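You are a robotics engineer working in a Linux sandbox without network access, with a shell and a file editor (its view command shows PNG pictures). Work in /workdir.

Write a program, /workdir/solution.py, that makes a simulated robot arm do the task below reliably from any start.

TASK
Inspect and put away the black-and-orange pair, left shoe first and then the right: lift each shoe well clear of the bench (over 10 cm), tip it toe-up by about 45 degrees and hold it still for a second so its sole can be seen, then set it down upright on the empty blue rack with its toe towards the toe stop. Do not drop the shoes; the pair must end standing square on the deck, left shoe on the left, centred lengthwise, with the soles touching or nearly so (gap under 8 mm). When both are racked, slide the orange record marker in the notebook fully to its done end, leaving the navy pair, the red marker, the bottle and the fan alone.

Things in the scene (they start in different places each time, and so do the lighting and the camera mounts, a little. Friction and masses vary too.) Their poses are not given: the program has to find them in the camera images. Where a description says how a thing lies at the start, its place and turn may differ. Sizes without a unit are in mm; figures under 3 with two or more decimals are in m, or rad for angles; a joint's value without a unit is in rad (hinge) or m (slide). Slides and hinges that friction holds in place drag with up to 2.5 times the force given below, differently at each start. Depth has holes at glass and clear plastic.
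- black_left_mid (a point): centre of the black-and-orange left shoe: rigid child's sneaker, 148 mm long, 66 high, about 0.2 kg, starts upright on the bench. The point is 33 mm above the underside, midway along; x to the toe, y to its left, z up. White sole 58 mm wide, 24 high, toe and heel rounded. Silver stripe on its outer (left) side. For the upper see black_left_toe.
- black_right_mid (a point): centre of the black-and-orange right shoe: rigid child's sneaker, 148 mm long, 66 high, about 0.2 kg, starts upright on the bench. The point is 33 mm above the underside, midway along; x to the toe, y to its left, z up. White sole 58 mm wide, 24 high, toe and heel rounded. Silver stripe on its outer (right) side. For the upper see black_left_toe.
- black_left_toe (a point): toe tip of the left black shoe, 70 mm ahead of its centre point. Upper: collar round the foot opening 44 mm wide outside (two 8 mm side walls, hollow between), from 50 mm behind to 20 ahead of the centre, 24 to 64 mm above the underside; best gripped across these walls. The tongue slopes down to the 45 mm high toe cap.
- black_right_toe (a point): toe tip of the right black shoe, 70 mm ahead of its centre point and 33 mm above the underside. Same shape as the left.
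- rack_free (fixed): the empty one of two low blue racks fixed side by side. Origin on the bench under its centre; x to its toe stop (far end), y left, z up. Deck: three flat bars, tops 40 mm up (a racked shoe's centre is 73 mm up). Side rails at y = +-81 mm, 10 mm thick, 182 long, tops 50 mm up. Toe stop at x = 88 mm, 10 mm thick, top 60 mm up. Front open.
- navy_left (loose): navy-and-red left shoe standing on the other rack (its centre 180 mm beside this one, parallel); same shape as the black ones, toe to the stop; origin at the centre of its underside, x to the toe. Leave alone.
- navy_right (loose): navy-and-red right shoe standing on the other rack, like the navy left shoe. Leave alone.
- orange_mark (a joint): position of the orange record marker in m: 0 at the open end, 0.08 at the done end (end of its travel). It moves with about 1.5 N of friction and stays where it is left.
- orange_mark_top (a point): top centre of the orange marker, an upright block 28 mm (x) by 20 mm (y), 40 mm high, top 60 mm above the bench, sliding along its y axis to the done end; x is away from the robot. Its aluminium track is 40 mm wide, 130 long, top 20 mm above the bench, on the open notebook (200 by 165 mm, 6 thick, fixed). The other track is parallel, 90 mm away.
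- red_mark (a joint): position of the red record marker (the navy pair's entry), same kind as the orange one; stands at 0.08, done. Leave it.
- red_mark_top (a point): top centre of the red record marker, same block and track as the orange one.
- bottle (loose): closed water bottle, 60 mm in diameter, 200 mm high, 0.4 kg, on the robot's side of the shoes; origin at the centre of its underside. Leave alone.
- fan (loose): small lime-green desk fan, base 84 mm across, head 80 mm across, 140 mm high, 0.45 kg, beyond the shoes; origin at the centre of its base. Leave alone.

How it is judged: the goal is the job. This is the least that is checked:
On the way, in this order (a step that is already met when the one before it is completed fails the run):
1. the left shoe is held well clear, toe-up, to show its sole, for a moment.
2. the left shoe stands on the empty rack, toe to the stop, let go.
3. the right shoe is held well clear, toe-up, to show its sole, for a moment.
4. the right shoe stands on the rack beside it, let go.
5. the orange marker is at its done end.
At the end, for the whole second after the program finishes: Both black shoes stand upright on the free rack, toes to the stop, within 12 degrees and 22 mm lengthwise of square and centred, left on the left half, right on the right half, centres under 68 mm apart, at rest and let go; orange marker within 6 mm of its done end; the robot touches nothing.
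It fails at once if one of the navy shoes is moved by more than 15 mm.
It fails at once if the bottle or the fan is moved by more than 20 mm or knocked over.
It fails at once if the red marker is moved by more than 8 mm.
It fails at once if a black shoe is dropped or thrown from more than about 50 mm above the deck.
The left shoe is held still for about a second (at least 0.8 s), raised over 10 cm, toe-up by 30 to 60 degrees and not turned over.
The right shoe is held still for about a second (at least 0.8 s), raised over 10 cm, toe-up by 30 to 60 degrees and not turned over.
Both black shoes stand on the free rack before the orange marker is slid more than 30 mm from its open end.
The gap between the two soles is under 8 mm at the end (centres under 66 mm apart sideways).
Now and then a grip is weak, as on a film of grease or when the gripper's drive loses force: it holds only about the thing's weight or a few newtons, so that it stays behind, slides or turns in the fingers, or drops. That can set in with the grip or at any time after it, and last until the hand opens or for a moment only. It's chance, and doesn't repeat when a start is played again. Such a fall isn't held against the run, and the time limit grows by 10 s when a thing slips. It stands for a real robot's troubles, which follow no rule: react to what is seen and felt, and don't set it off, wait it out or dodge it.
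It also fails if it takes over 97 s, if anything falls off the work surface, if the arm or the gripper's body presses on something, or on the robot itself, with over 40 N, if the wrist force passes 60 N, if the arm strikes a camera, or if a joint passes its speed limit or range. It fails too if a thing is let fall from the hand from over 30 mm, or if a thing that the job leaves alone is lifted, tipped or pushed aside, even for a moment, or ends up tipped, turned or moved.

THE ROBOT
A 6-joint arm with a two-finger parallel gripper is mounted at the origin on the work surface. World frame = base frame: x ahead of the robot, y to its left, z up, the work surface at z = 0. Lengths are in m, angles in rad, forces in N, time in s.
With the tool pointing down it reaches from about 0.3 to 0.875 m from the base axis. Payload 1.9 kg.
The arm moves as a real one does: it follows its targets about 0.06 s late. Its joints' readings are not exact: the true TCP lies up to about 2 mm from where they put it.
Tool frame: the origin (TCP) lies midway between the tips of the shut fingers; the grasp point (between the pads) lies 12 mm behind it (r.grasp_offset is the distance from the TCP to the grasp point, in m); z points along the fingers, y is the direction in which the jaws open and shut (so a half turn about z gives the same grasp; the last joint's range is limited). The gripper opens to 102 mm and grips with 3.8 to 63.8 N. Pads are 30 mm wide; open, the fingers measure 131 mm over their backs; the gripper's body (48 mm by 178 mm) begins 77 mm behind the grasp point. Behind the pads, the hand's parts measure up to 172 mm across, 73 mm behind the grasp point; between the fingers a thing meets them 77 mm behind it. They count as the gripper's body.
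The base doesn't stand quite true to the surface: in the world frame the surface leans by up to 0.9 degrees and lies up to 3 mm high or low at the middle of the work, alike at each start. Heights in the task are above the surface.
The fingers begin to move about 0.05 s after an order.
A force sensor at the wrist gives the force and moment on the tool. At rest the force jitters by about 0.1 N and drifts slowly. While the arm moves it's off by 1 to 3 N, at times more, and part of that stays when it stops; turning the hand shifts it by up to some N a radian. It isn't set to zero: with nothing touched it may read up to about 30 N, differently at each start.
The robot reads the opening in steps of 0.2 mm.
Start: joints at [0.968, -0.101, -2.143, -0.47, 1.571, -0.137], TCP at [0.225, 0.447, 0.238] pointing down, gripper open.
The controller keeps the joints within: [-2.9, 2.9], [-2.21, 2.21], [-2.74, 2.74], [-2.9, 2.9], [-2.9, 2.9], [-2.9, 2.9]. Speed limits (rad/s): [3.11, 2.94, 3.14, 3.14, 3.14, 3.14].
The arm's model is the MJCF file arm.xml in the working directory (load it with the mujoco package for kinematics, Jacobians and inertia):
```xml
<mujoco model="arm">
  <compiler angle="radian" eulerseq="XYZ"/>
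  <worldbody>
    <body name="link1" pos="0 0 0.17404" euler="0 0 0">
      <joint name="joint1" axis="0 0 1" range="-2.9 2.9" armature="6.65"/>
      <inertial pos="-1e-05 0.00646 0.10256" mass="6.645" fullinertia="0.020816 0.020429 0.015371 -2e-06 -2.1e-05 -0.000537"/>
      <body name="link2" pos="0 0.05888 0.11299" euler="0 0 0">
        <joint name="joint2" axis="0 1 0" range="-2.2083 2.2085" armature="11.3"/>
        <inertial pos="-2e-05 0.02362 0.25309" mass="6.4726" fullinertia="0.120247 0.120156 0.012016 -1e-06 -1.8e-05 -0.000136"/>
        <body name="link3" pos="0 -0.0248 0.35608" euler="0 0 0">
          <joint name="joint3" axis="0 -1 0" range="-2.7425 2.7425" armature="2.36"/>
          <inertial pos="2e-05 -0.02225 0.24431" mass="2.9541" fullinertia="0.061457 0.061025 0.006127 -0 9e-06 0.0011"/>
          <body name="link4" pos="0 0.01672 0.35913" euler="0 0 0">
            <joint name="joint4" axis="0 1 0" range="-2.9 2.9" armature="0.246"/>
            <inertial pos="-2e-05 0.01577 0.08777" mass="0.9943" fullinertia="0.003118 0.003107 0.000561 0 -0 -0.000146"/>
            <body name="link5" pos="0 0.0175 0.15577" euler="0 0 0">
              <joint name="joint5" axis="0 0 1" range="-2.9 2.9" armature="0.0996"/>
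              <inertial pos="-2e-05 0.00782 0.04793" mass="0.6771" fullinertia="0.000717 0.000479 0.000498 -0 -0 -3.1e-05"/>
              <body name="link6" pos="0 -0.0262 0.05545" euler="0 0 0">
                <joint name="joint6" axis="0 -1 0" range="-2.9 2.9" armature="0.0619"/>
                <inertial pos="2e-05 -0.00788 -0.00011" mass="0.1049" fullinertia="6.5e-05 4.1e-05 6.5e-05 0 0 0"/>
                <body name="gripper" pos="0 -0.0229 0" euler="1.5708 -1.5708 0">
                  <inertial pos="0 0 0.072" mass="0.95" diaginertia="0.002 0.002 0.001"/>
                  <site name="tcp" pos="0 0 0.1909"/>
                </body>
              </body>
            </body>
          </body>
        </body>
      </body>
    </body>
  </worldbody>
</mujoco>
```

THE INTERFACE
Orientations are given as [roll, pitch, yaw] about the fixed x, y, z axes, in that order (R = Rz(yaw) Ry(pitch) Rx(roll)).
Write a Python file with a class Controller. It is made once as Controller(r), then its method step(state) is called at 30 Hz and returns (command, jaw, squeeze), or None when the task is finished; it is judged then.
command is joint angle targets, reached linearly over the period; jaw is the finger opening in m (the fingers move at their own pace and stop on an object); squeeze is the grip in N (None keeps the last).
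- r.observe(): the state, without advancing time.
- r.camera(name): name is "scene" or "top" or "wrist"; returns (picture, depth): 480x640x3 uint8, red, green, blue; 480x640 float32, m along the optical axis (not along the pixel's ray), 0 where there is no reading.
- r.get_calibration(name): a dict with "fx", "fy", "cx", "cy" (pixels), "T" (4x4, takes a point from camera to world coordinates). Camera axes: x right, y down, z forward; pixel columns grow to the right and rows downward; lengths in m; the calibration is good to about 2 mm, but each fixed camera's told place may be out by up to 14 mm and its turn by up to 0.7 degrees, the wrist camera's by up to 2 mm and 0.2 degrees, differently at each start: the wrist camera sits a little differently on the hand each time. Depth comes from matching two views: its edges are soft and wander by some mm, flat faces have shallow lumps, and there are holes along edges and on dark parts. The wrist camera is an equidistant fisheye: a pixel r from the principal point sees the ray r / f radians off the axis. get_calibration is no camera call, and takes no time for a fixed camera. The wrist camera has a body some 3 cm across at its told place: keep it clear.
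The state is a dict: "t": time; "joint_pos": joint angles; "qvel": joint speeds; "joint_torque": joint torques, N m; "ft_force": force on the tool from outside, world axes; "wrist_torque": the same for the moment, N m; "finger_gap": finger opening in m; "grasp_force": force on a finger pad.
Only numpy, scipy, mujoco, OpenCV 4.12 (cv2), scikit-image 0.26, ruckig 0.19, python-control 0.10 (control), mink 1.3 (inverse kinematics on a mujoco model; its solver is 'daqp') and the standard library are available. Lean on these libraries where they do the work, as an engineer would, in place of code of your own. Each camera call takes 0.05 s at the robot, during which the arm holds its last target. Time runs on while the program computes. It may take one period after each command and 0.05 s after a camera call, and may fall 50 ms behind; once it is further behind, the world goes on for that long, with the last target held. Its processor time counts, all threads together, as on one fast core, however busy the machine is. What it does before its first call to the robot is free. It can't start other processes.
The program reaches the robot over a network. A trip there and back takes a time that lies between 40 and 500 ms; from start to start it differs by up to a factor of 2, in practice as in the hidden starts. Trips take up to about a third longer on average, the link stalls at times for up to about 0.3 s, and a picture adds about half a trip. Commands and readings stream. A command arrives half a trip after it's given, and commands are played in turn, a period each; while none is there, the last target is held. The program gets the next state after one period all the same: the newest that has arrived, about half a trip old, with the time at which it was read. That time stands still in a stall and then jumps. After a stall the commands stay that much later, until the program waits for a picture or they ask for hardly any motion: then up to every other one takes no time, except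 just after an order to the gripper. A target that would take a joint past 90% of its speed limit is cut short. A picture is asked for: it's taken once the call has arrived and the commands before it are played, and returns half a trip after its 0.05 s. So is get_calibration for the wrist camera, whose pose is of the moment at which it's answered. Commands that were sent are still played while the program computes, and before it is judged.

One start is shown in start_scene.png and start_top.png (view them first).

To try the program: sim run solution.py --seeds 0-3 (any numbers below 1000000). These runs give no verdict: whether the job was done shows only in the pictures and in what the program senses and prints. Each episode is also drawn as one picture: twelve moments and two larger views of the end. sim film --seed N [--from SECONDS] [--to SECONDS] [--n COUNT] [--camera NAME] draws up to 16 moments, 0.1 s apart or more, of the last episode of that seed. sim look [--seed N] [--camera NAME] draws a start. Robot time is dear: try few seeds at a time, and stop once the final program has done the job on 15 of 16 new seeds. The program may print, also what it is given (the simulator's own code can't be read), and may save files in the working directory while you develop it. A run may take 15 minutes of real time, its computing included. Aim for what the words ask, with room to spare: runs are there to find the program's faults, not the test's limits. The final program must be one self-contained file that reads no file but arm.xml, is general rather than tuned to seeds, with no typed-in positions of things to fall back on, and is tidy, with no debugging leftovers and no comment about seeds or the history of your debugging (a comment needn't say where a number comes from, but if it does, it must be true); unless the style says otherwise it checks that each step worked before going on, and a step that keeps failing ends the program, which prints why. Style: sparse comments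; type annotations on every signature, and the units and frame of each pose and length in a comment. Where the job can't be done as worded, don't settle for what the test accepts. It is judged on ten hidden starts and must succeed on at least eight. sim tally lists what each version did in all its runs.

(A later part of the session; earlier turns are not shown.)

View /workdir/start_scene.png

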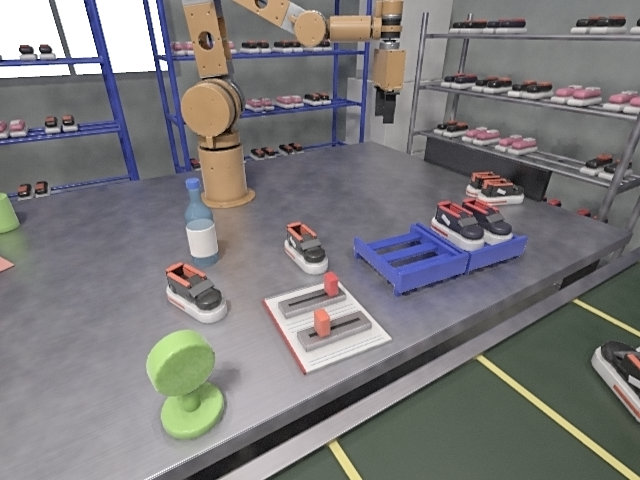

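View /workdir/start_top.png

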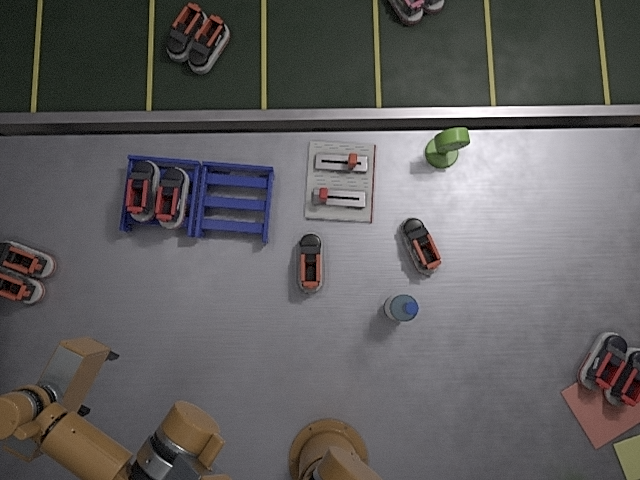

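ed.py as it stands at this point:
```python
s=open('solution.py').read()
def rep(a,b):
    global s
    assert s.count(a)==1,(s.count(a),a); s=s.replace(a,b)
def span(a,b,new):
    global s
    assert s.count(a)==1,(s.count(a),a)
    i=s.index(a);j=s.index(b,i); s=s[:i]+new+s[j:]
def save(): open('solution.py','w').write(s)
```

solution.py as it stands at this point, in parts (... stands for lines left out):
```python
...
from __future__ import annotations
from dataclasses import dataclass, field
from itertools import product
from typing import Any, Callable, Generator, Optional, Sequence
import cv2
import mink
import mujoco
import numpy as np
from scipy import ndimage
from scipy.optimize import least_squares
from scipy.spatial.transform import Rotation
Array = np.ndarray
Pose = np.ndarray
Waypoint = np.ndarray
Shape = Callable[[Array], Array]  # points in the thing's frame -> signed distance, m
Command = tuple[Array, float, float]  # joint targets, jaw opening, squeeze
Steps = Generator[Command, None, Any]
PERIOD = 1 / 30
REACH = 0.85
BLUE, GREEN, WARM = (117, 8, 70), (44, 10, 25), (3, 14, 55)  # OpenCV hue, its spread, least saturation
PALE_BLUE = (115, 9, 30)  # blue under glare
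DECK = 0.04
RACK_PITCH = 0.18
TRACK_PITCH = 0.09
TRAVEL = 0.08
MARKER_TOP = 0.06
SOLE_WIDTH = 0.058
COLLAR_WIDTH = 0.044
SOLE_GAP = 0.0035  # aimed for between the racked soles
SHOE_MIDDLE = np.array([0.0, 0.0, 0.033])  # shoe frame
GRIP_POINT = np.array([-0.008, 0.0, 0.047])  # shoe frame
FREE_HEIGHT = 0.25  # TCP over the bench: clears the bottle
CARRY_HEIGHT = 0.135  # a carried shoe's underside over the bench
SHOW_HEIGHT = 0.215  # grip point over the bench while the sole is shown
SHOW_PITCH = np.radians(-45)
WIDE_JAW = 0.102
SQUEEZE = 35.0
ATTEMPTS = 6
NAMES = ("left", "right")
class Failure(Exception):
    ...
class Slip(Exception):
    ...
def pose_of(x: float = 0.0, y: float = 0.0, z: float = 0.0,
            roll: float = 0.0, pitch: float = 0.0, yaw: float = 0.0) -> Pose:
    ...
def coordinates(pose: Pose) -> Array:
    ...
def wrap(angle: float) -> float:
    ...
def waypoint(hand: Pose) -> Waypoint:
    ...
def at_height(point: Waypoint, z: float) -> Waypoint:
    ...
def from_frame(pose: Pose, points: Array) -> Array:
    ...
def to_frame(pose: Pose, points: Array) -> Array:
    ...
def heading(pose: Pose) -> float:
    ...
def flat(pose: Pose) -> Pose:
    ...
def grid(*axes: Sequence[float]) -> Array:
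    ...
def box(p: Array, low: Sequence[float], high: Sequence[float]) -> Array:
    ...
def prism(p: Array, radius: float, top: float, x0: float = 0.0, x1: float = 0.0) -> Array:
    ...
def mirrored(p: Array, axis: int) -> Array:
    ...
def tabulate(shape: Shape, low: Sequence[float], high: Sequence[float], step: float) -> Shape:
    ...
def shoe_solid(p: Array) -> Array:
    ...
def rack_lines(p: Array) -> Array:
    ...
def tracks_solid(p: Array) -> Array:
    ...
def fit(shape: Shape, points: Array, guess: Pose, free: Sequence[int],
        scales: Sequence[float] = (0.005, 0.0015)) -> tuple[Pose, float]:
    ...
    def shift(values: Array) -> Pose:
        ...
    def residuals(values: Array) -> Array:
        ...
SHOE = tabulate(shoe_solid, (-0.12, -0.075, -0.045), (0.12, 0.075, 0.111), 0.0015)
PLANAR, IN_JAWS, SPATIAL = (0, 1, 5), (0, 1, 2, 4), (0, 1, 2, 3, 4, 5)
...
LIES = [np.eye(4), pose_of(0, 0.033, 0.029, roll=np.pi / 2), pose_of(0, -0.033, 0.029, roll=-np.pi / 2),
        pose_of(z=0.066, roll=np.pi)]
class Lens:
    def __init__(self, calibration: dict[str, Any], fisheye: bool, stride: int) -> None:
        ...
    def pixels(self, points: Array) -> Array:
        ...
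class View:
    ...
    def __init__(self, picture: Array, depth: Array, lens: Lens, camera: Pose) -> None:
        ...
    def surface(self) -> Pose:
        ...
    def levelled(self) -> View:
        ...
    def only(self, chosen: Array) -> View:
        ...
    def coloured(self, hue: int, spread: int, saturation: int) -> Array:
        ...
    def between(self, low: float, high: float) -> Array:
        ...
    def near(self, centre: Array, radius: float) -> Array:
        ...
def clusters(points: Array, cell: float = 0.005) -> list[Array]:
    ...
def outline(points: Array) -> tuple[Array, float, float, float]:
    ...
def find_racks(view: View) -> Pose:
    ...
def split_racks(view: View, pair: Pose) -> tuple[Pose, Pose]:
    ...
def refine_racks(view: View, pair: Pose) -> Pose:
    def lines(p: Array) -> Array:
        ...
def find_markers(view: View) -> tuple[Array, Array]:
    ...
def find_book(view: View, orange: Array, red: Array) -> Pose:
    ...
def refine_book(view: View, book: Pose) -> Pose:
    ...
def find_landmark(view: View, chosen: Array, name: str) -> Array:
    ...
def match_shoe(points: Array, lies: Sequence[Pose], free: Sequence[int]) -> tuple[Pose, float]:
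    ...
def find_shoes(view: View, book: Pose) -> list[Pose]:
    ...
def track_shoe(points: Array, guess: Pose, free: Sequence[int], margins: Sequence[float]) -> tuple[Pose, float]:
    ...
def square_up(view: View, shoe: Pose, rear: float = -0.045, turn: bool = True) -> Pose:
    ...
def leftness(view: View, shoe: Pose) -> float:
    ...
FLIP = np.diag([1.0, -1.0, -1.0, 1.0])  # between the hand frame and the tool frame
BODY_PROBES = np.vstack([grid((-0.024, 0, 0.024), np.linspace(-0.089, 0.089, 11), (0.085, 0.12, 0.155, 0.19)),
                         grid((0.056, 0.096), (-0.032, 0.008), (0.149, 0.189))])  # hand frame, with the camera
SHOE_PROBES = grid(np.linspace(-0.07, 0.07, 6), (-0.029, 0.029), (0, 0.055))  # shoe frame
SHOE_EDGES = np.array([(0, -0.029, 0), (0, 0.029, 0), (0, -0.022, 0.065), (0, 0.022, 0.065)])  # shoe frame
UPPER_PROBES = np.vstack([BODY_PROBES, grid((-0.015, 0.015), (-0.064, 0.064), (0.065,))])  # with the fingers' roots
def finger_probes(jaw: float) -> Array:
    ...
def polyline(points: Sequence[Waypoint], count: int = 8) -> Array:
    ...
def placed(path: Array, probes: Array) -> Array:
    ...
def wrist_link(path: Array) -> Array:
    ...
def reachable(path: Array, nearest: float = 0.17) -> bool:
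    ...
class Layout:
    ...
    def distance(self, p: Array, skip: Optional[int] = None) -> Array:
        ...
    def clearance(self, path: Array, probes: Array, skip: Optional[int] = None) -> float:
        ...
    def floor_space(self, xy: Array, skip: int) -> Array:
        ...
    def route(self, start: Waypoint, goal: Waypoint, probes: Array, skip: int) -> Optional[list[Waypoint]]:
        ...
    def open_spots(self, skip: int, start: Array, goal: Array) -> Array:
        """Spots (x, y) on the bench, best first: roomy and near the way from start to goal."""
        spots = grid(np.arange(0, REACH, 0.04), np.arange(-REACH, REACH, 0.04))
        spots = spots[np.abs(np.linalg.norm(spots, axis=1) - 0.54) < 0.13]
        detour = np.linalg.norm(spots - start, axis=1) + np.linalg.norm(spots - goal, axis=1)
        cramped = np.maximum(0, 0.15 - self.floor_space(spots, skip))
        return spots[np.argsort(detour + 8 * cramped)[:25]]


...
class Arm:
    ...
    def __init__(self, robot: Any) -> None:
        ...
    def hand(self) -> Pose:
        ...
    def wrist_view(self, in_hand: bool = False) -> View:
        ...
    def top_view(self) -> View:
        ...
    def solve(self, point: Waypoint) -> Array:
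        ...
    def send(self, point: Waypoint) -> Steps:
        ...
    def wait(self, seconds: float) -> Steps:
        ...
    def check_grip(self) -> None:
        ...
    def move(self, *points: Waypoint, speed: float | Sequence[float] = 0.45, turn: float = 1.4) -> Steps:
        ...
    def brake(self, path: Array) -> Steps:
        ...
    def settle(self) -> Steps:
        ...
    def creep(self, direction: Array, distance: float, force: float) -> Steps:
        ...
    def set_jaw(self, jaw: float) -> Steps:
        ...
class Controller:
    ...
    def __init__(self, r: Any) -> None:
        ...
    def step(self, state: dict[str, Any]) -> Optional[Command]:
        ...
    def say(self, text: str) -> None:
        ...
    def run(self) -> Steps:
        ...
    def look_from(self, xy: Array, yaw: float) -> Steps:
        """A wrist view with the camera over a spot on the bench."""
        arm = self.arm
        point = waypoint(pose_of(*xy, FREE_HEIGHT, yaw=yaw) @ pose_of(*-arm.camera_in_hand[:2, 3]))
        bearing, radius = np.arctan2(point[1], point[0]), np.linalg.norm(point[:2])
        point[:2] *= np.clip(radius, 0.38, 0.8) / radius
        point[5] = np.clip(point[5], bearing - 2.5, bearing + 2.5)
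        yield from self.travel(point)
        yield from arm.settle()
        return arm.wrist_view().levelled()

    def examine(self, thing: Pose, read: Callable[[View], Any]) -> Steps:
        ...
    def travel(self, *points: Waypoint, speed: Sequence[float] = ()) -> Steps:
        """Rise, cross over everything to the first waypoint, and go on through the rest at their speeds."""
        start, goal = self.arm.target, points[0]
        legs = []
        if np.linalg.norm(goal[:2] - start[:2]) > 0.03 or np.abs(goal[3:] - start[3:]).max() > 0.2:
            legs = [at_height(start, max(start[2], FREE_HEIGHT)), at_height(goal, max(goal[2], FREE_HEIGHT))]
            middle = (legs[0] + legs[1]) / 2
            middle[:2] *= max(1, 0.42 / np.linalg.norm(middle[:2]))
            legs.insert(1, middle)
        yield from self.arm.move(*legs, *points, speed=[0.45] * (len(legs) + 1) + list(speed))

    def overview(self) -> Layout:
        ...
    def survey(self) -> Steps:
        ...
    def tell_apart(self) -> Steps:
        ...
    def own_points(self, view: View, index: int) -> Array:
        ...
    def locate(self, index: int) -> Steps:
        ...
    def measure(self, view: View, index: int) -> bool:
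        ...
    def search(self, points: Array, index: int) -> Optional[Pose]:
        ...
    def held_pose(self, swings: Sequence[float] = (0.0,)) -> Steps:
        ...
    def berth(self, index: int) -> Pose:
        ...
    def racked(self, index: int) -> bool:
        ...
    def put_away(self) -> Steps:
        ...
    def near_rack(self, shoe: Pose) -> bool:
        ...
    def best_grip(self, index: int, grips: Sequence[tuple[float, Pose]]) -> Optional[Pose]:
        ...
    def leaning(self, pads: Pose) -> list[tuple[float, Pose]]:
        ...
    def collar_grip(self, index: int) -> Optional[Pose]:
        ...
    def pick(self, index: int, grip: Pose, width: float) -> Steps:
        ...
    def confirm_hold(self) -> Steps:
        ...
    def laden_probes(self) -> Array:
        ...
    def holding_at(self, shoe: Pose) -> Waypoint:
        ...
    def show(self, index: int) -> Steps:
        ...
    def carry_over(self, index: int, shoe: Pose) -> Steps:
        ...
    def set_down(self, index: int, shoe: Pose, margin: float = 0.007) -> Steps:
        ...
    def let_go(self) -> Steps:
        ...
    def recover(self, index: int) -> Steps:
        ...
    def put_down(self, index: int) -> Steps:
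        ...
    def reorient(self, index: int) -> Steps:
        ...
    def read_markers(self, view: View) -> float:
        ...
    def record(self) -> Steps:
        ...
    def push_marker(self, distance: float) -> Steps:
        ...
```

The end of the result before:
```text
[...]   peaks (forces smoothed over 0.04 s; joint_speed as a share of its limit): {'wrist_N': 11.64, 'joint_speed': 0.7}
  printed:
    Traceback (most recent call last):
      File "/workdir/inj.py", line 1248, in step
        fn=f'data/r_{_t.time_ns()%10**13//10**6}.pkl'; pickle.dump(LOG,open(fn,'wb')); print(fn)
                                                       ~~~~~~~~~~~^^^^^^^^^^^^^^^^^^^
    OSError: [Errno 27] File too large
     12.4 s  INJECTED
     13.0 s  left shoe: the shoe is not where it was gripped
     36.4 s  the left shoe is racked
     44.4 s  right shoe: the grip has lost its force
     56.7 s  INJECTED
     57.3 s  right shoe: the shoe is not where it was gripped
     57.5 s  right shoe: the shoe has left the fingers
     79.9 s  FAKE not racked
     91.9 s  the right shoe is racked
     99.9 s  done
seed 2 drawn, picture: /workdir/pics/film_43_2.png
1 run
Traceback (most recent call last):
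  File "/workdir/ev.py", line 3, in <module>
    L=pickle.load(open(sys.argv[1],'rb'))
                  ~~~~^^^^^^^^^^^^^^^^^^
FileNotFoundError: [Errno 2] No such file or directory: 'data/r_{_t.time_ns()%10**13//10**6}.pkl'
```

```bash
cd /workdir; wc -l solution.py; rm -f data/r_6*; sim film --seed 2 --from 12 --to 27 --n 16;  sim film --seed 2 --from 56 --to 71 --n 16; sim film --seed 2 --from 12.2 --to 18 --n 12 --camera wrist
```

```text
1206 solution.py
picture: /workdir/pics/part_1_2.png
picture: /workdir/pics/part_2_2.png
picture: /workdir/pics/part_3_2.png
```

View /workdir/pics/part_1_2.png

View /workdir/pics/part_2_2.png

View /workdir/pics/part_3_2.png

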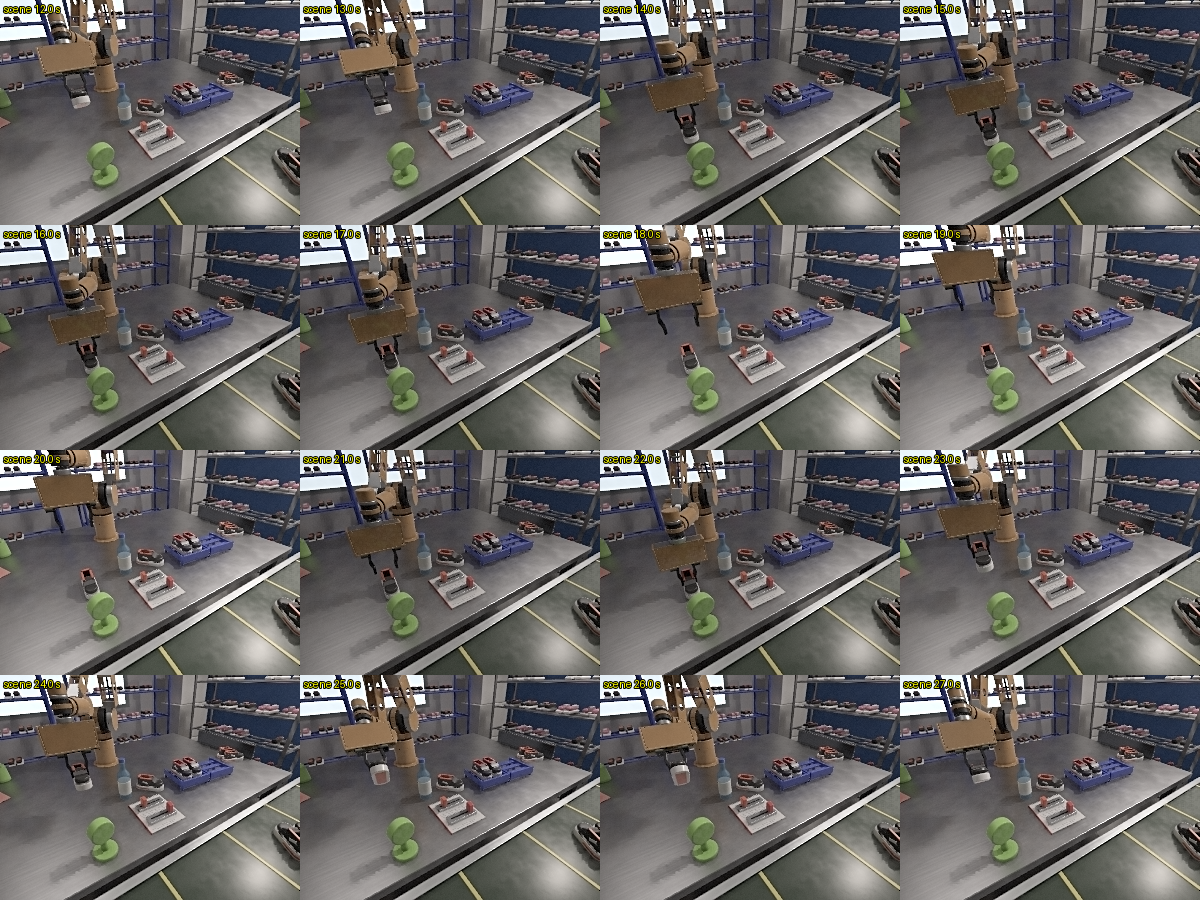

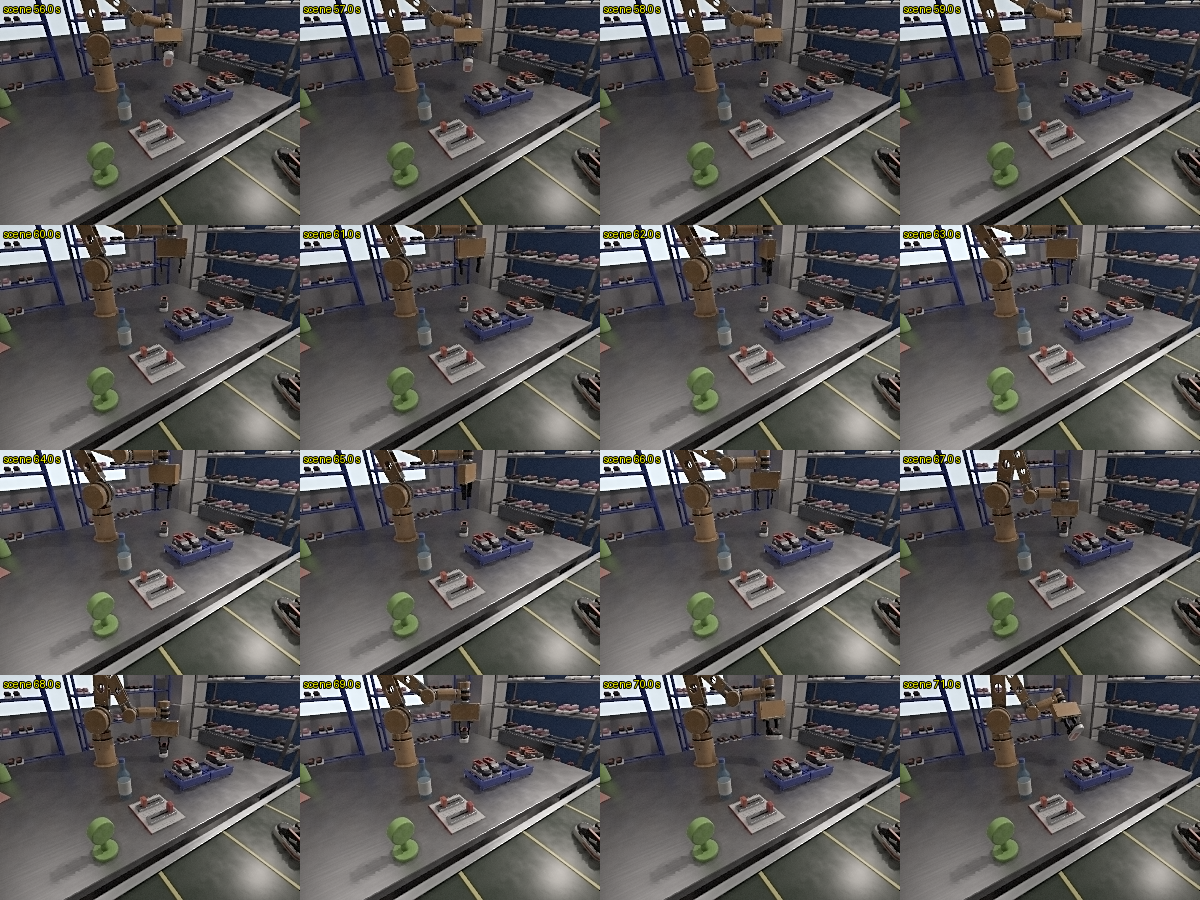

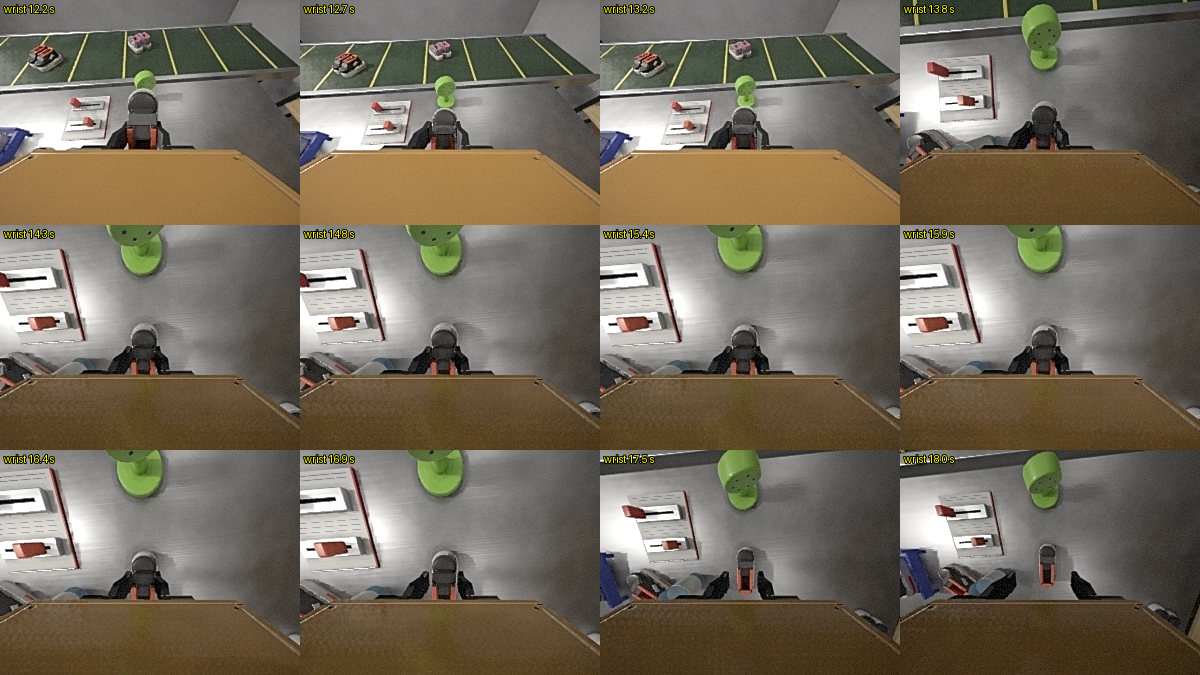

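```bash
cd /workdir; cat > e9.py <<'E'
from ed import *
rep("np.clip(radius, 0.38, 0.8)","np.clip(radius, 0.34, 0.8)")
rep("- 0.54) < 0.13]","- 0.565) < 0.105]")
rep("max(1, 0.42 / np.linalg.norm(middle[:2]))","max(1, 0.38 / np.linalg.norm(middle[:2]))")
save()
E
python e9.py; sed -n '1,/^class Controller/p' solution.py | awk 'NR<=60 || NR>=255' | head -520; awk 'length>120' solution.py; grep -c '^$' solution.py; grep -o '^ *def [a-z_]*' solution.py | sort | uniq -d; OMP_NUM_THREADS=1 python t4.py | cut -c1-130
```

```text
"""Inspect a pair of shoes, rack them, and slide the record marker to done.

Lengths are in m, angles in rad, forces in N. Frames:
  bench  the world frame, leant and shifted so that the work surface is z = 0
  hand   origin at the TCP, x towards the wrist camera, y along the jaws, z away from the fingertips
  shoe   origin at the centre of the underside, x to the toe, y left, z up
  rack   origin on the bench under the free rack's centre, x to the toe stop, y left, z up
  book   origin on the bench between the two tracks, y towards the done end, z up
A Pose is a 4x4 matrix, in the bench frame unless stated; a Waypoint is the hand's
[x, y, z, roll, pitch, yaw] in the bench frame.
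"""
from __future__ import annotations

from dataclasses import dataclass, field
from itertools import product
from typing import Any, Callable, Generator, Optional, Sequence

import cv2
import mink
import mujoco
import numpy as np
from scipy import ndimage
from scipy.optimize import least_squares
from scipy.spatial.transform import Rotation

Array = np.ndarray
Pose = np.ndarray
Waypoint = np.ndarray
Shape = Callable[[Array], Array]  # points in the thing's frame -> signed distance, m
Command = tuple[Array, float, float]  # joint targets, jaw opening, squeeze
Steps = Generator[Command, None, Any]

PERIOD = 1 / 30
REACH = 0.85
BLUE, GREEN, WARM = (117, 8, 70), (44, 10, 25), (3, 14, 55)  # OpenCV hue, its spread, least saturation
PALE_BLUE = (115, 9, 30)  # blue under glare

DECK = 0.04
RACK_PITCH = 0.18
TRACK_PITCH = 0.09
TRAVEL = 0.08
MARKER_TOP = 0.06
SOLE_WIDTH = 0.058
COLLAR_WIDTH = 0.044
SOLE_GAP = 0.0035  # aimed for between the racked soles

SHOE_MIDDLE = np.array([0.0, 0.0, 0.033])  # shoe frame
GRIP_POINT = np.array([-0.008, 0.0, 0.047])  # shoe frame
FREE_HEIGHT = 0.25  # TCP over the bench: clears the bottle
CARRY_HEIGHT = 0.135  # a carried shoe's underside over the bench
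SHOW_HEIGHT = 0.215  # grip point over the bench while the sole is shown
SHOW_PITCH = np.radians(-45)
WIDE_JAW = 0.102
SQUEEZE = 35.0
ATTEMPTS = 6
NAMES = ("left", "right")


class Failure(Exception):
    """The job cannot go on."""
        fix[:2, 3] += self.camera[:2, 3] - (fix @ self.camera)[:2, 3]
        self.points, self.camera = from_frame(fix, self.points), fix @ self.camera
        return self.only(self.points[:, 2] < FREE_HEIGHT - 0.025)  # without the robot

    def only(self, chosen: Array) -> View:
        self.points, self.hsv = self.points[chosen], self.hsv[chosen]
        return self

    def coloured(self, hue: int, spread: int, saturation: int) -> Array:
        off = np.abs((self.hsv[:, 0] - hue + 90) % 180 - 90)
        return (off <= spread) & (self.hsv[:, 1] > saturation) & (self.hsv[:, 2] > 25)

    def between(self, low: float, high: float) -> Array:
        return (self.points[:, 2] > low) & (self.points[:, 2] < high)

    def near(self, centre: Array, radius: float) -> Array:
        return np.hypot(self.points[:, 0] - centre[0], self.points[:, 1] - centre[1]) < radius


def clusters(points: Array, cell: float = 0.005) -> list[Array]:
    """Indices of the groups of points that hang together seen from above, largest first."""
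    if len(points) == 0:
        return []
    cells = tuple(((points[:, :2] - points[:, :2].min(0)) / cell).astype(int).T)
    occupied = np.zeros([c.max() + 1 for c in cells], bool)
    occupied[cells] = True
    labels, count = ndimage.label(occupied, np.ones((3, 3)))
    return sorted((np.flatnonzero(labels[cells] == i + 1) for i in range(count)), key=len, reverse=True)


def outline(points: Array) -> tuple[Array, float, float, float]:
    """Centre (x, y), length, width and long-side heading of the rectangle round the points."""
    centre, (a, b), degrees = cv2.minAreaRect(points[:, :2].astype(np.float32))
    return np.array(centre), max(a, b), min(a, b), np.radians(degrees + (90 if b > a else 0))


def find_racks(view: View) -> Pose:
    """The frame midway between the racks, with a rack's axes, from a view of the whole bench."""
    for colour in (BLUE, PALE_BLUE):
        points = view.points[view.coloured(*colour) & view.between(0.025, 0.07) & view.near(np.zeros(2), 1.05)]
        groups = clusters(points, 0.012)
        if groups:
            middle = points[groups[0], :2].mean(axis=0)
            parts = [g for g in groups if len(g) > 30 and np.linalg.norm(points[g, :2].mean(axis=0) - middle) < 0.28]
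            centre, length, width, along = outline(points[np.concatenate(parts or groups)])
            if abs(length - 0.355) < 0.025 and abs(width - 0.185) < 0.025:
                break
    else:
        raise Failure("the racks are not in view")
    pair = pose_of(*centre, yaw=along + np.pi / 2)
    local = to_frame(pair, view.points[view.between(0.03, 0.07)])
    local = local[np.abs(np.abs(local[:, 1]) - RACK_PITCH / 2) < 0.06]
    ends = [np.sum(np.abs(local[:, 0] - x) < 0.009) for x in (-0.09, 0.09)]  # the toe stops close one end
    return pair if ends[1] > ends[0] else pair @ pose_of(yaw=np.pi)


def split_racks(view: View, pair: Pose) -> tuple[Pose, Pose]:
    """The free rack and the taken one."""
    racks = [pair @ pose_of(y=side * RACK_PITCH / 2) for side in (-1, 1)]
    free, taken = sorted(racks, key=lambda rack: np.sum(view.near(rack[:3, 3], 0.07) & view.between(0.07, 0.12)))
    return free, taken


def refine_racks(view: View, pair: Pose) -> Pose:
    def lines(p: Array) -> Array:
        return rack_lines(mirrored(p, 1) - (0, RACK_PITCH / 2, 0))

    free = split_racks(view, pair)[0]
    chosen = view.between(0.036, 0.066) & (view.coloured(*PALE_BLUE) | view.near(free[:3, 3], 0.11))
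    points = view.points[chosen & (box(to_frame(pair, view.points), (-0.093, -0.176, 0), (0.093, 0.176, 1)) < 0.03)]
    pair, _ = fit(lines, points, pair, PLANAR, (0.03, 0.012))
    if len(points) < 500 or np.mean(lines(to_frame(pair, points)) < 0.016) < 0.85:
        raise Failure("the racks do not look as described")
    return pair


def find_markers(view: View) -> tuple[Array, Array]:
    """Top centres of the orange and the red marker: two small blocks a track apart."""
    chosen = view.coloured(*WARM) & view.between(0.045, 0.07) & view.near(np.zeros(2), REACH + 0.05)
    points, hues = view.points[chosen], (view.hsv[chosen, 0] + 90) % 180
    blocks = []
    for group in clusters(points):
        top = group[points[group, 2] > np.percentile(points[group, 2], 80) - 0.004]
        if len(group) < 8 or outline(points[group])[1] > 0.045:
            continue
        centre = np.r_[outline(points[top])[0], MARKER_TOP]
        around = view.near(centre, 0.04) & ~view.near(centre, 0.028)
        if np.mean(view.points[around, 2] < 0.03) > 0.7:
            blocks.append((np.median(hues[group]), centre))
    pairs = [(a[0] - b[0], a[1], b[1]) for a, b in product(blocks, blocks)
             if a[0] > b[0] and 0.08 < np.linalg.norm(a[1] - b[1]) < 0.135]
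    if not pairs:
        raise Failure("the two markers are not in view")
    return max(pairs, key=lambda pair: pair[0])[1:]


def find_book(view: View, orange: Array, red: Array) -> Pose:
    """The book frame, while the orange marker is still short of its done end."""
    points = view.points[view.between(0.014, 0.026) & view.near((orange + red) / 2, 0.1) & (view.hsv[:, 1] < 90)]
    span = red - orange
    skew = np.arcsin(min(1.0, TRACK_PITCH / np.linalg.norm(span)))
    results = []
    for side in (-1, 1):
        yaw = np.arctan2(span[1], span[0]) + side * skew - np.pi / 2
        guess = pose_of(*red[:2], yaw=yaw) @ pose_of(-side * TRACK_PITCH / 2, -TRAVEL / 2)
        results.append((np.mean(tracks_solid(to_frame(guess, points)) < 0.005), guess))
    return refine_book(view, max(results, key=lambda result: result[0])[1])


def refine_book(view: View, book: Pose) -> Pose:
    """Centre and turn the book frame on the outlines of the two tracks' tops."""
    points = view.points[view.between(0.016, 0.025) & view.near(book[:3, 3], 0.12)]
    local = to_frame(book, points)
    local = local[tracks_solid(local) < 0.01]
    tracks = [local[side * local[:, 0] > 0] for side in (-1, 1)]
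    if min(map(len, tracks)) < 50:
        raise Failure("the markers' tracks are not in view")
    centre, _, _, turn = outline(np.vstack([track[clusters(track)[0]] for track in tracks]))
    return book @ pose_of(*centre, yaw=wrap(4 * turn) / 4)


def find_landmark(view: View, chosen: Array, name: str) -> Array:
    """Centre (x, y) of the largest group of chosen points within reach."""
    points = view.points[chosen & view.near(np.zeros(2), REACH + 0.1)]
    groups = clusters(points, 0.01)
    if not groups or len(groups[0]) < 15:
        raise Failure(f"the {name} is not in view")
    return outline(points[groups[0]])[0]


def match_shoe(points: Array, lies: Sequence[Pose], free: Sequence[int]) -> tuple[Pose, float]:
    """Best fit to one shoe's points, over both headings and the given ways of lying."""
    centre, _, _, along = outline(points)
    results = [fit(SHOE, points[::len(points) // 250 + 1], pose_of(*centre, yaw=along + turn) @ lie, free, (0.004,))
               for lie, turn in product(lies, (0, np.pi))]
    return fit(SHOE, points, max(results, key=lambda result: result[1])[0], free)


def find_shoes(view: View, book: Pose) -> list[Pose]:
    """The two single shoes that stand on the bench nearest the notebook."""
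    chosen = view.between(0.03, 0.08) & view.near(np.zeros(2), REACH) & ~view.coloured(*BLUE)
    points, warm = view.points[chosen], view.coloured(*WARM)[chosen]
    shoes = []
    for group in clusters(points, 0.004):
        if warm[group].sum() < 30:
            continue
        _, length, width, _ = outline(points[group])
        if 0.085 < length < 0.175 and width < 0.08:
            shoe, share = match_shoe(points[group], [np.eye(4)], PLANAR)
            if share > 0.45:
                shoes.append(shoe)
    if len(shoes) < 2:
        raise Failure(f"found {len(shoes)} black shoes on the bench instead of two")
    return sorted(shoes, key=lambda shoe: np.linalg.norm(shoe[:2, 3] - book[:2, 3]))[:2]


def track_shoe(points: Array, guess: Pose, free: Sequence[int], margins: Sequence[float]) -> tuple[Pose, float]:
    """Refit a shoe to the points within each margin (m) in turn; pose in the points' frame."""
    points = points[np.linalg.norm(points - guess[:3, 3], axis=1) < 0.14]
    share = 0.0
    for margin in margins:
        inside = SHOE(to_frame(guess, points)) < margin
        guess, share = fit(SHOE, points[inside], guess, free, (margin / 4,))
        if inside.sum() < 300:
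            return guess, 0.0
    return guess, share


def square_up(view: View, shoe: Pose, rear: float = -0.045, turn: bool = True) -> Pose:
    """Correct a shoe's side position and heading on the outer edges of its orange collar.

    The collar is read from x = rear (m, shoe frame) forwards; colour edges are sharper than depth.
    """
    x, y = np.meshgrid(np.arange(rear, 0.0125, 0.002), np.arange(-0.03, 0.0301, 0.00025), indexing="ij")
    top = from_frame(shoe, np.dstack([x, y, np.full(x.shape, 0.063)]))
    pixels = view.lens.pixels(to_frame(view.camera, top)).astype(np.float32)
    colour = cv2.remap(view.picture, pixels, None, cv2.INTER_LINEAR).astype(float)
    redness = ndimage.gaussian_filter(colour[..., 0] - colour[..., 2], (0.7, 1))
    edges = []
    for half in (redness[:, 120:], redness[:, 120::-1]):
        peak = half.max(axis=1, keepdims=True)
        if np.median(peak) < 20:
            return shoe
        edges.append(0.03 - 0.00025 * np.argmax((half > peak / 2)[:, ::-1], axis=1))
    good = np.abs(edges[0] + edges[1] - COLLAR_WIDTH) < 0.004
    if good.mean() < 0.6:
        return shoe
    middle = (edges[0] - edges[1])[good] / 2
    slope, offset = np.polyfit(x[good, 0], middle, 1) if turn else (0.0, np.median(middle))
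    return shoe @ pose_of(y=offset, yaw=slope)


def leftness(view: View, shoe: Pose) -> float:
    """Evidence from the side wall in view: up to +1 for a left shoe, -1 for a right, 0 if unseen."""
    eye = to_frame(shoe, view.camera[:3, 3]) - (-0.02, 0, 0.042)
    side = np.sign(eye[1])
    if abs(eye[1]) - COLLAR_WIDTH / 2 < 0.25 * np.linalg.norm(eye):
        return 0.0
    x, z = np.meshgrid(np.arange(-0.046, 0.009, 0.001), np.arange(0.027, 0.058, 0.001))
    wall = np.dstack([x, np.full(x.shape, side * COLLAR_WIDTH / 2), z])
    wall = to_frame(view.camera, from_frame(shoe, wall))
    pixels = view.lens.pixels(wall).astype(np.float32)
    depth = cv2.remap(view.depth, pixels, None, cv2.INTER_NEAREST)
    hidden = np.mean((depth > 0) & (depth < wall[..., 2] - 0.03)) > 0.05 or np.mean(depth == 0) > 0.5
    if hidden or not np.all((pixels > 0) & (pixels < (639, 479))):
        return 0.0
    grey = cv2.remap(view.picture, pixels, None, cv2.INTER_LINEAR).min(axis=2) + 10.0
    contrast = 0.0
    for x0, z0 in product((-0.023, -0.019, -0.015), (0.035, 0.038, 0.041, 0.044, 0.047)):
        along, across = 0.91 * (x - x0) - 0.41 * (z - z0), 0.41 * (x - x0) + 0.91 * (z - z0)
        stripe = (np.abs(along) < 0.01) & (np.abs(across) < 0.003)
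        flanks = [(np.abs(z - z0) < 0.004) & (np.abs(s * (x - x0) - 0.02) < 0.003) for s in (-1, 1)]
        flanks.append((np.abs(along) < 0.01) & (np.abs(across - 0.01) < 0.002))
        contrast = max(contrast, np.log(np.median(grey[stripe]) / max(np.median(grey[f]) for f in flanks)))
    return float(side * np.clip((contrast - 0.25) / 0.2, -1, 1))


# ---------------------------------------------------------------- planning

FLIP = np.diag([1.0, -1.0, -1.0, 1.0])  # between the hand frame and the tool frame
BODY_PROBES = np.vstack([grid((-0.024, 0, 0.024), np.linspace(-0.089, 0.089, 11), (0.085, 0.12, 0.155, 0.19)),
                         grid((0.056, 0.096), (-0.032, 0.008), (0.149, 0.189))])  # hand frame, with the camera
SHOE_PROBES = grid(np.linspace(-0.07, 0.07, 6), (-0.029, 0.029), (0, 0.055))  # shoe frame
SHOE_EDGES = np.array([(0, -0.029, 0), (0, 0.029, 0), (0, -0.022, 0.065), (0, 0.022, 0.065)])  # shoe frame
UPPER_PROBES = np.vstack([BODY_PROBES, grid((-0.015, 0.015), (-0.064, 0.064), (0.065,))])  # with the fingers' roots


def finger_probes(jaw: float) -> Array:
    """Points on the backs of the fingers, hand frame."""
    return np.array([(x, side * (jaw / 2 + thickness), z) for x, side in product((-0.015, 0.015), (-1, 1))
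                     for z, thickness in ((0, 0.01), (0.02, 0.011), (0.045, 0.015), (0.065, 0.027))])


def polyline(points: Sequence[Waypoint], count: int = 8) -> Array:
    return np.vstack([np.linspace(a, b, count) for a, b in zip(points, points[1:])])


def placed(path: Array, probes: Array) -> Array:
    """Hand-frame probes at each waypoint of a path, in the bench frame."""
    turns = Rotation.from_euler("xyz", path[:, 3:]).as_matrix()
    return probes @ turns.transpose(0, 2, 1) + path[:, None, :3]


def wrist_link(path: Array) -> Array:
    """Points from the last joint to joint 4 at each waypoint, in the bench frame, to about 1 cm."""
    wrist = placed(path, np.array([[0, 0, 0.214]]))[:, 0]
    up = (wrist - path[:, :3]) / 0.214
    bearing = np.arctan2(wrist[:, 1], wrist[:, 0]) - 0.068 / np.hypot(wrist[:, 0], wrist[:, 1])
    link = np.cross(np.c_[-np.sin(bearing), np.cos(bearing), 0 * bearing], up)
    link /= np.linalg.norm(link, axis=1, keepdims=True)
    return (wrist + 0.026 * up)[:, None] - np.linspace(0, 0.211, 5)[:, None] * link[:, None]


def reachable(path: Array, nearest: float = 0.17) -> bool:
    """Whether joint 4 stays between nearest (m) and a stretched arm from the shoulder, and joint 6 in range."""
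    joint4 = wrist_link(path)[:, -1]
    outward = np.sqrt(np.maximum(joint4[:, 0] ** 2 + joint4[:, 1] ** 2 - 0.068 ** 2, 0))
    stretch = np.hypot(outward, joint4[:, 2] - 0.287)
    twist = path[:, 5] - np.arctan2(path[:, 1], path[:, 0])
    return bool(outward.min() > 0.12 and nearest < stretch.min() and stretch.max() < 0.705
                and np.abs(twist).max() < 2.55)


@dataclass
class Layout:
    """What stands where; bottle, fan and markers are centres in the bench frame."""
    rack: Pose
    taken_rack: Pose
    book: Pose
    bottle: Array
    fan: Array
    markers: tuple[Array, Array]
    shoes: list[Pose] = field(default_factory=list)

    def distance(self, p: Array, skip: Optional[int] = None) -> Array:
        """From points to the things that stand on the bench, but for the shoe to skip."""
        bottle, fan = p - np.r_[self.bottle, 0], p - np.r_[self.fan, 0]
        parts = [prism(bottle, 0.03, 0.155), prism(bottle, 0.018, 0.2), prism(fan, 0.047, 0.14),
                 box(to_frame(self.taken_rack, p), (-0.08, -0.066, 0), (0.08, 0.066, 0.107)),
                 box(to_frame(self.book, p), (-0.1, -0.083, 0), (0.1, 0.083, 0.02))]
        parts += [box(to_frame(rack, p), (-0.093, -0.086, 0), (0.093, 0.086, 0.06))
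                  for rack in (self.rack, self.taken_rack)]
        parts += [prism(p - np.r_[marker[:2], 0], 0.018, MARKER_TOP) for marker in self.markers]
        parts += [prism(to_frame(shoe, p), 0.029, 0.066, -0.045, 0.045)
                  for i, shoe in enumerate(self.shoes) if i != skip]
        return np.min(parts, axis=0)

    def clearance(self, path: Array, probes: Array, skip: Optional[int] = None) -> float:
        """Least distance of the probes (hand frame) and the wrist from things; -1 if out of reach."""
        if not reachable(path):
            return -1.0
        wrist = wrist_link(path)
        return min(self.distance(placed(path, probes), skip).min(),
                   self.distance(wrist, skip).min() - 0.06, wrist[..., 2].min() - 0.1)

    def floor_space(self, xy: Array, skip: int) -> Array:
        """Distance along the bench from spots to the nearest thing."""
        return self.distance(np.c_[xy, np.full(len(xy), 0.01)], skip)

    def route(self, start: Waypoint, goal: Waypoint, probes: Array, skip: int) -> Optional[list[Waypoint]]:
        """A short carrying route that keeps clear of things and, where it can, over open bench."""
        step = goal[:2] - start[:2]
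        sideways = np.array([-step[1], step[0]]) / (np.linalg.norm(step) + 1e-9)
        options = []
        for share, offset in product((0.25, 0.5, 0.75), (0, -0.06, 0.06, -0.12, 0.12, -0.2, 0.2)):
            via = start + share * (goal - start) + np.r_[offset * sideways, np.zeros(4)]
            xy = polyline([start, via, goal])[:, :2]
            exposure = np.clip(1 - self.floor_space(xy, skip) / 0.07, 0, 1)
            cost = np.linalg.norm(np.diff(xy, axis=0), axis=1) @ (1 + 4 * exposure[1:])
            options.append((cost, [via, goal]))
        high = FREE_HEIGHT + 0.04
        routes = [route for _, route in sorted(options, key=lambda option: option[0])[:8]]
        routes.append([at_height(start, high), at_height(goal, high), goal])
        needed = min(0.022, self.clearance(np.array([start, goal]), probes, skip) - 0.002)
        return next((route for route in routes
                     if self.clearance(polyline([start] + route), probes, skip) >= max(needed, -0.005)), None)

    def open_spots(self, skip: int, start: Array, goal: Array) -> Array:
        """Spots (x, y) on the bench, best first: roomy and near the way from start to goal."""
        spots = grid(np.arange(0, REACH, 0.04), np.arange(-REACH, REACH, 0.04))
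        spots = spots[np.abs(np.linalg.norm(spots, axis=1) - 0.565) < 0.105]
        detour = np.linalg.norm(spots - start, axis=1) + np.linalg.norm(spots - goal, axis=1)
        cramped = np.maximum(0, 0.15 - self.floor_space(spots, skip))
        return spots[np.argsort(detour + 8 * cramped)[:25]]


# ---------------------------------------------------------------- the arm

class Arm:
    """Streams hand motions as joint targets, and takes pictures in the bench frame."""

    def __init__(self, robot: Any) -> None:
        model = mujoco.MjModel.from_xml_path("arm.xml")
        self.configuration = mink.Configuration(model)
        self.task = mink.FrameTask("tcp", "site", position_cost=1.0, orientation_cost=0.3)
        self.limits = [mink.ConfigurationLimit(model, min_distance_from_limits=0.03)]
        self.robot = robot
        self.state = robot.observe()
        self.joints = np.array(self.state["joint_pos"])
        self.jaw = WIDE_JAW
        self.holding = False
        self.wary = False  # whether a fading grip force counts as a slip
        self.bench = np.eye(4)  # world frame
        wrist, self.top = robot.get_calibration("wrist"), robot.get_calibration("top")
        self.wrist_lens, self.top_lens = Lens(wrist, True, 2), Lens(self.top, False, 1)
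        self.camera_in_hand = np.linalg.inv(self.hand()) @ wrist["T"]
        self.bench = self.wrist_view().surface()
        self.target = waypoint(self.hand())

    def hand(self) -> Pose:
        self.configuration.update(np.array(self.state["joint_pos"]))
        tool = self.configuration.get_transform_frame_to_world("tcp", "site").as_matrix()
        return np.linalg.inv(self.bench) @ tool @ FLIP

    def wrist_view(self, in_hand: bool = False) -> View:
        picture, depth = self.robot.camera("wrist")
        self.state = self.robot.observe()
        camera = self.camera_in_hand if in_hand else self.hand() @ self.camera_in_hand
        return View(picture, depth, self.wrist_lens, camera)

    def top_view(self) -> View:
        return View(*self.robot.camera("top"), self.top_lens, np.linalg.inv(self.bench) @ self.top["T"]).levelled()

    def solve(self, point: Waypoint) -> Array:
        self.configuration.update(self.joints)
        self.task.set_target(mink.SE3.from_matrix(self.bench @ pose_of(*point) @ FLIP))
        for _ in range(8):
            velocity = mink.solve_ik(self.configuration, [self.task], 1.0, "daqp", 1e-6, limits=self.limits)
            self.configuration.integrate_inplace(velocity, 1.0)
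            if np.linalg.norm(self.task.compute_error(self.configuration)) < 1e-4:
                return self.configuration.q
        raise Failure(f"the hand cannot reach {np.round(point, 3)}")

    def send(self, point: Waypoint) -> Steps:
        """One period towards a nearby waypoint, or more if a joint would have to hurry."""
        start, goal = self.joints, self.solve(point)
        count = int(np.abs(goal - start).max() / (2.3 * PERIOD)) + 1
        self.target = point
        for i in range(count):
            self.joints = start + (goal - start) * (i + 1) / count
            yield self.joints, self.jaw, SQUEEZE

    def wait(self, seconds: float) -> Steps:
        for _ in range(round(seconds / PERIOD)):
            yield from self.send(self.target)
            self.check_grip()

    def check_grip(self) -> None:
        if self.holding and self.state["finger_gap"] < COLLAR_WIDTH / 2:
            self.holding = False
            raise Slip("the shoe has left the fingers")
        if self.holding and self.wary and self.state["grasp_force"] < 0.65 * SQUEEZE:
            self.wary = False
            raise Slip("the grip has lost its force")

    def move(self, *points: Waypoint, speed: float | Sequence[float] = 0.45, turn: float = 1.4) -> Steps:
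        """Through the waypoints with rounded corners; speed in m/s (one, or one a leg), turn in rad/s."""
        knots = np.array([self.target, *points])
        legs = np.diff(knots, axis=0)
        times = np.maximum(np.linalg.norm(legs[:, :3], axis=1) / speed, np.linalg.norm(legs[:, 3:], axis=1) / turn)
        times = np.r_[0, np.cumsum(times + 1e-6)]
        window = np.hanning(15)[1:-1]
        clock = np.arange(1 - len(window), times[-1] / PERIOD + len(window)) * PERIOD
        path = np.array([np.convolve(np.interp(clock, times, column), window / window.sum(), "valid")
                         for column in knots.T]).T
        for i, point in enumerate(path):
            yield from self.send(point)
            try:
                self.check_grip()
            except Slip:
                yield from self.brake(path[i:])
                raise

    def brake(self, path: Array) -> Steps:
        """Come to rest along the rest of a path."""
        for progress in np.cumsum(np.linspace(1, 0, 7)[1:-1]):
            yield from self.send(np.array([np.interp(progress, np.arange(len(path)), column) for column in path.T]))

    def settle(self) -> Steps:
        """Wait until the arm is reported to be where it was sent."""
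        for _ in range(45):
            if np.abs(self.state["joint_pos"] - self.joints).max() < 0.012 and np.abs(self.state["qvel"]).max() < 0.015:
                return
            yield from self.wait(PERIOD)

    def creep(self, direction: Array, distance: float, force: float) -> Steps:
        """Advance slowly along a unit direction (bench frame); True if resisted by the force."""
        yield from self.settle()
        readings = []
        for _ in range(3):
            yield from self.wait(PERIOD)
            readings.append(self.state["ft_force"] @ direction)
        start, origin, sent = self.target, self.hand()[:3, 3], 0.0
        for _ in range(round(distance / 0.0002) + 30):
            gone = (self.hand()[:3, 3] - origin) @ direction
            if np.mean(readings) - self.state["ft_force"] @ direction > force:
                yield from self.send(start + np.r_[gone * direction, 0, 0, 0])
                return True
            if gone > distance - 0.0005:
                break
            # Never more than a little ahead of the last report, in case the link stalls.
            sent = min(sent + 0.0004, gone + 0.0025, distance)
            yield from self.send(start + np.r_[sent * direction, 0, 0, 0])
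            self.check_grip()
        return False

    def set_jaw(self, jaw: float) -> Steps:
        """Open or shut the fingers and wait until they have stopped."""
        self.jaw, self.holding, self.wary = jaw, False, False
        before, gaps = self.state["finger_gap"], []
        for _ in range(60):
            yield from self.wait(PERIOD)
            gap = self.state["finger_gap"]
            gaps.append((self.state["t"], gap))
            recent = dict(gaps)
            stopped = len(recent) > 3 and np.ptp(list(recent.values())[-4:]) < 0.0005
            if abs(gap - jaw) < 0.0007 or (stopped and abs(gap - before) > 0.002):
                return


178
    def __init__
10   0  64 z0.21 q3 -2.57 t0.05 |  10  43 z0.21 q3 -2.41 t0.06 |  10  43 z0.21 q3 -2.36 t0.06 |   0  64 z0.21 q3 -2.57 t0.05
11   0  67 z0.21 q3 -2.56 t0.06 |  10  36 z0.21 q3 -2.36 t0.05 |  10  36 z0.21 q3 -2.37 t0.05 |   0  67 z0.21 q3 -2.44 t0.06
12   0  27 z0.21 q3 -2.38 t0.06 |   0  74 z0.21 q3 -2.50 t0.10 |   0  74 z0.21 q3 -2.50 t0.06 |   0  27 z0.21 q3 -2.38 t0.06
13   0  41 z0.21 q3 -2.52 t0.04 |   0  31 z0.21 q3 -2.62 t0.05 |   0  31 z0.21 q3 -2.46 t0.04 |   0  41 z0.21 q3 -2.62 t0.04
14   0  46 z0.21 q3 -2.56 t0.04 |  10  42 z0.21 q3 -2.40 t0.04 |  10  41 z0.21 q3 -2.38 t0.07 |   0  66 z0.21 q3 -2.49 t0.04
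15  10  40 z0.21 q3 -2.37 t0.06 |   0  61 z0.21 q3 -2.45 t0.05 |   0  61 z0.21 q3 -2.45 t0.05 |  10  40 z0.21 q3 -2.37 t0.05
16   0  31 z0.21 q3 -2.48 t0.06 |   0  24 z0.21 q3 -2.58 t0.05 |   0  24 z0.21 q3 -2.58 t0.04 |   0  31 z0.21 q3 -2.51 t0.04
17   0  40 z0.21 q3 -2.51 t0.05 |   0  59 z0.21 q3 -2.55 t0.05 |   0  47 z0.21 q3 -2.56 t0.06 |   0 108 z0.21 q3 -2.56 t0.04
18   0  43 z0.21 q3 -2.58 t0.05 |  30  23 z0.21 q3 -2.36 t0.04 |  30  23 z0.21 q3 -2.36 t0.04 |   0  43 z0.21 q3 -2.62 t0.03
19   0  53 z0.21 q3 -2.43 t0.03 |   0  98 z0.21 q3 -2.57 t0.03 |   0  37 z0.21 q3 -2.57 t0.03 |   0  53 z0.21 q3 -2.46 t0.03
20   0  50 z0.21 q3 -2.33 t0.04 |   0  22 z0.21 q3 -2.53 t0.05 |   0  22 z0.21 q3 -2.60 t0.04 |   0  50 z0.21 q3 -2.49 t0.03
21   0  35 z0.21 q3 -2.62 t0.03 |   0  25 z0.21 q3 -2.58 t0.03 |   0  25 z0.21 q3 -2.57 t0.04 |   0  35 z0.21 q3 -2.58 t0.05
22   0  58 z0.21 q3 -2.55 t0.05 |  10  53 z0.21 q3 -2.49 t0.06 |  10  53 z0.21 q3 -2.48 t0.05 |   0  58 z0.21 q3 -2.55 t0.06
23   0  78 z0.21 q3 -2.41 t0.05 |  10  46 z0.21 q3 -2.42 t0.07 |  10  46 z0.21 q3 -2.42 t0.08 |   0  78 z0.21 q3 -2.41 t0.06
24   0  81 z0.21 q3 -2.56 t0.05 |  10  29 z0.21 q3 -2.41 t0.04 |  10  29 z0.21 q3 -2.41 t0.04 |   0  90 z0.21 q3 -2.56 t0.03
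25   0  32 z0.21 q3 -2.61 t0.04 |  10  49 z0.21 q3 -2.42 t0.04 |  10  49 z0.21 q3 -2.38 t0.04 |   0  32 z0.21 q3 -2.61 t0.04
26   0  37 z0.21 q3 -2.48 t0.04 |   0  58 z0.21 q3 -2.53 t0.05 |   0  58 z0.29 q3 -2.54 t0.05 |   0  37 z0.21 q3 -2.51 t0.05
27   0  84 z0.21 q3 -2.48 t0.04 |   0  56 z0.21 q3 -2.42 t0.04 |   0  56 z0.21 q3 -2.40 t0.04 |   0  84 z0.21 q3 -2.48 t0.04
28  10  33 z0.21 q3 -2.39 t0.05 |  10  24 z0.21 q3 -2.57 t0.04 |  10  24 z0.21 q3 -2.57 t0.05 |  10  33 z0.29 q3 -2.39 t0.08
29   0 108 z0.21 q3 -2.53 t0.05 |   0  43 z0.21 q3 -2.50 t0.05 |   0  43 z0.21 q3 -2.61 t0.05 |   0 108 z0.21 q3 -2.53 t0.04
30   0  57 z0.29 q3 -2.39 t0.06 |   0  29 z0.21 q3 -2.49 t0.05 |   0  29 z0.21 q3 -2.35 t0.05 |   0  57 z0.21 q3 -2.49 t0.05
31   0  92 z0.21 q3 -2.47 t0.05 |  10  26 z0.21 q3 -2.39 t0.05 |  10  26 z0.21 q3 -2.39 t0.05 |   0  92 z0.21 q3 -2.47 t0.05
32   0  51 z0.29 q3 -2.49 t0.05 |   0  20 z0.21 q3 -2.47 t0.05 |   0  20 z0.21 q3 -2.44 t0.06 |   0  51 z0.21 q3 -2.46 t0.06
33   0  33 z0.21 q3 -2.51 t0.05 |   0  22 z0.21 q3 -2.49 t0.03 |   0  22 z0.21 q3 -2.42 t0.06 |   0  33 z0.21 q3 -2.49 t0.04
```

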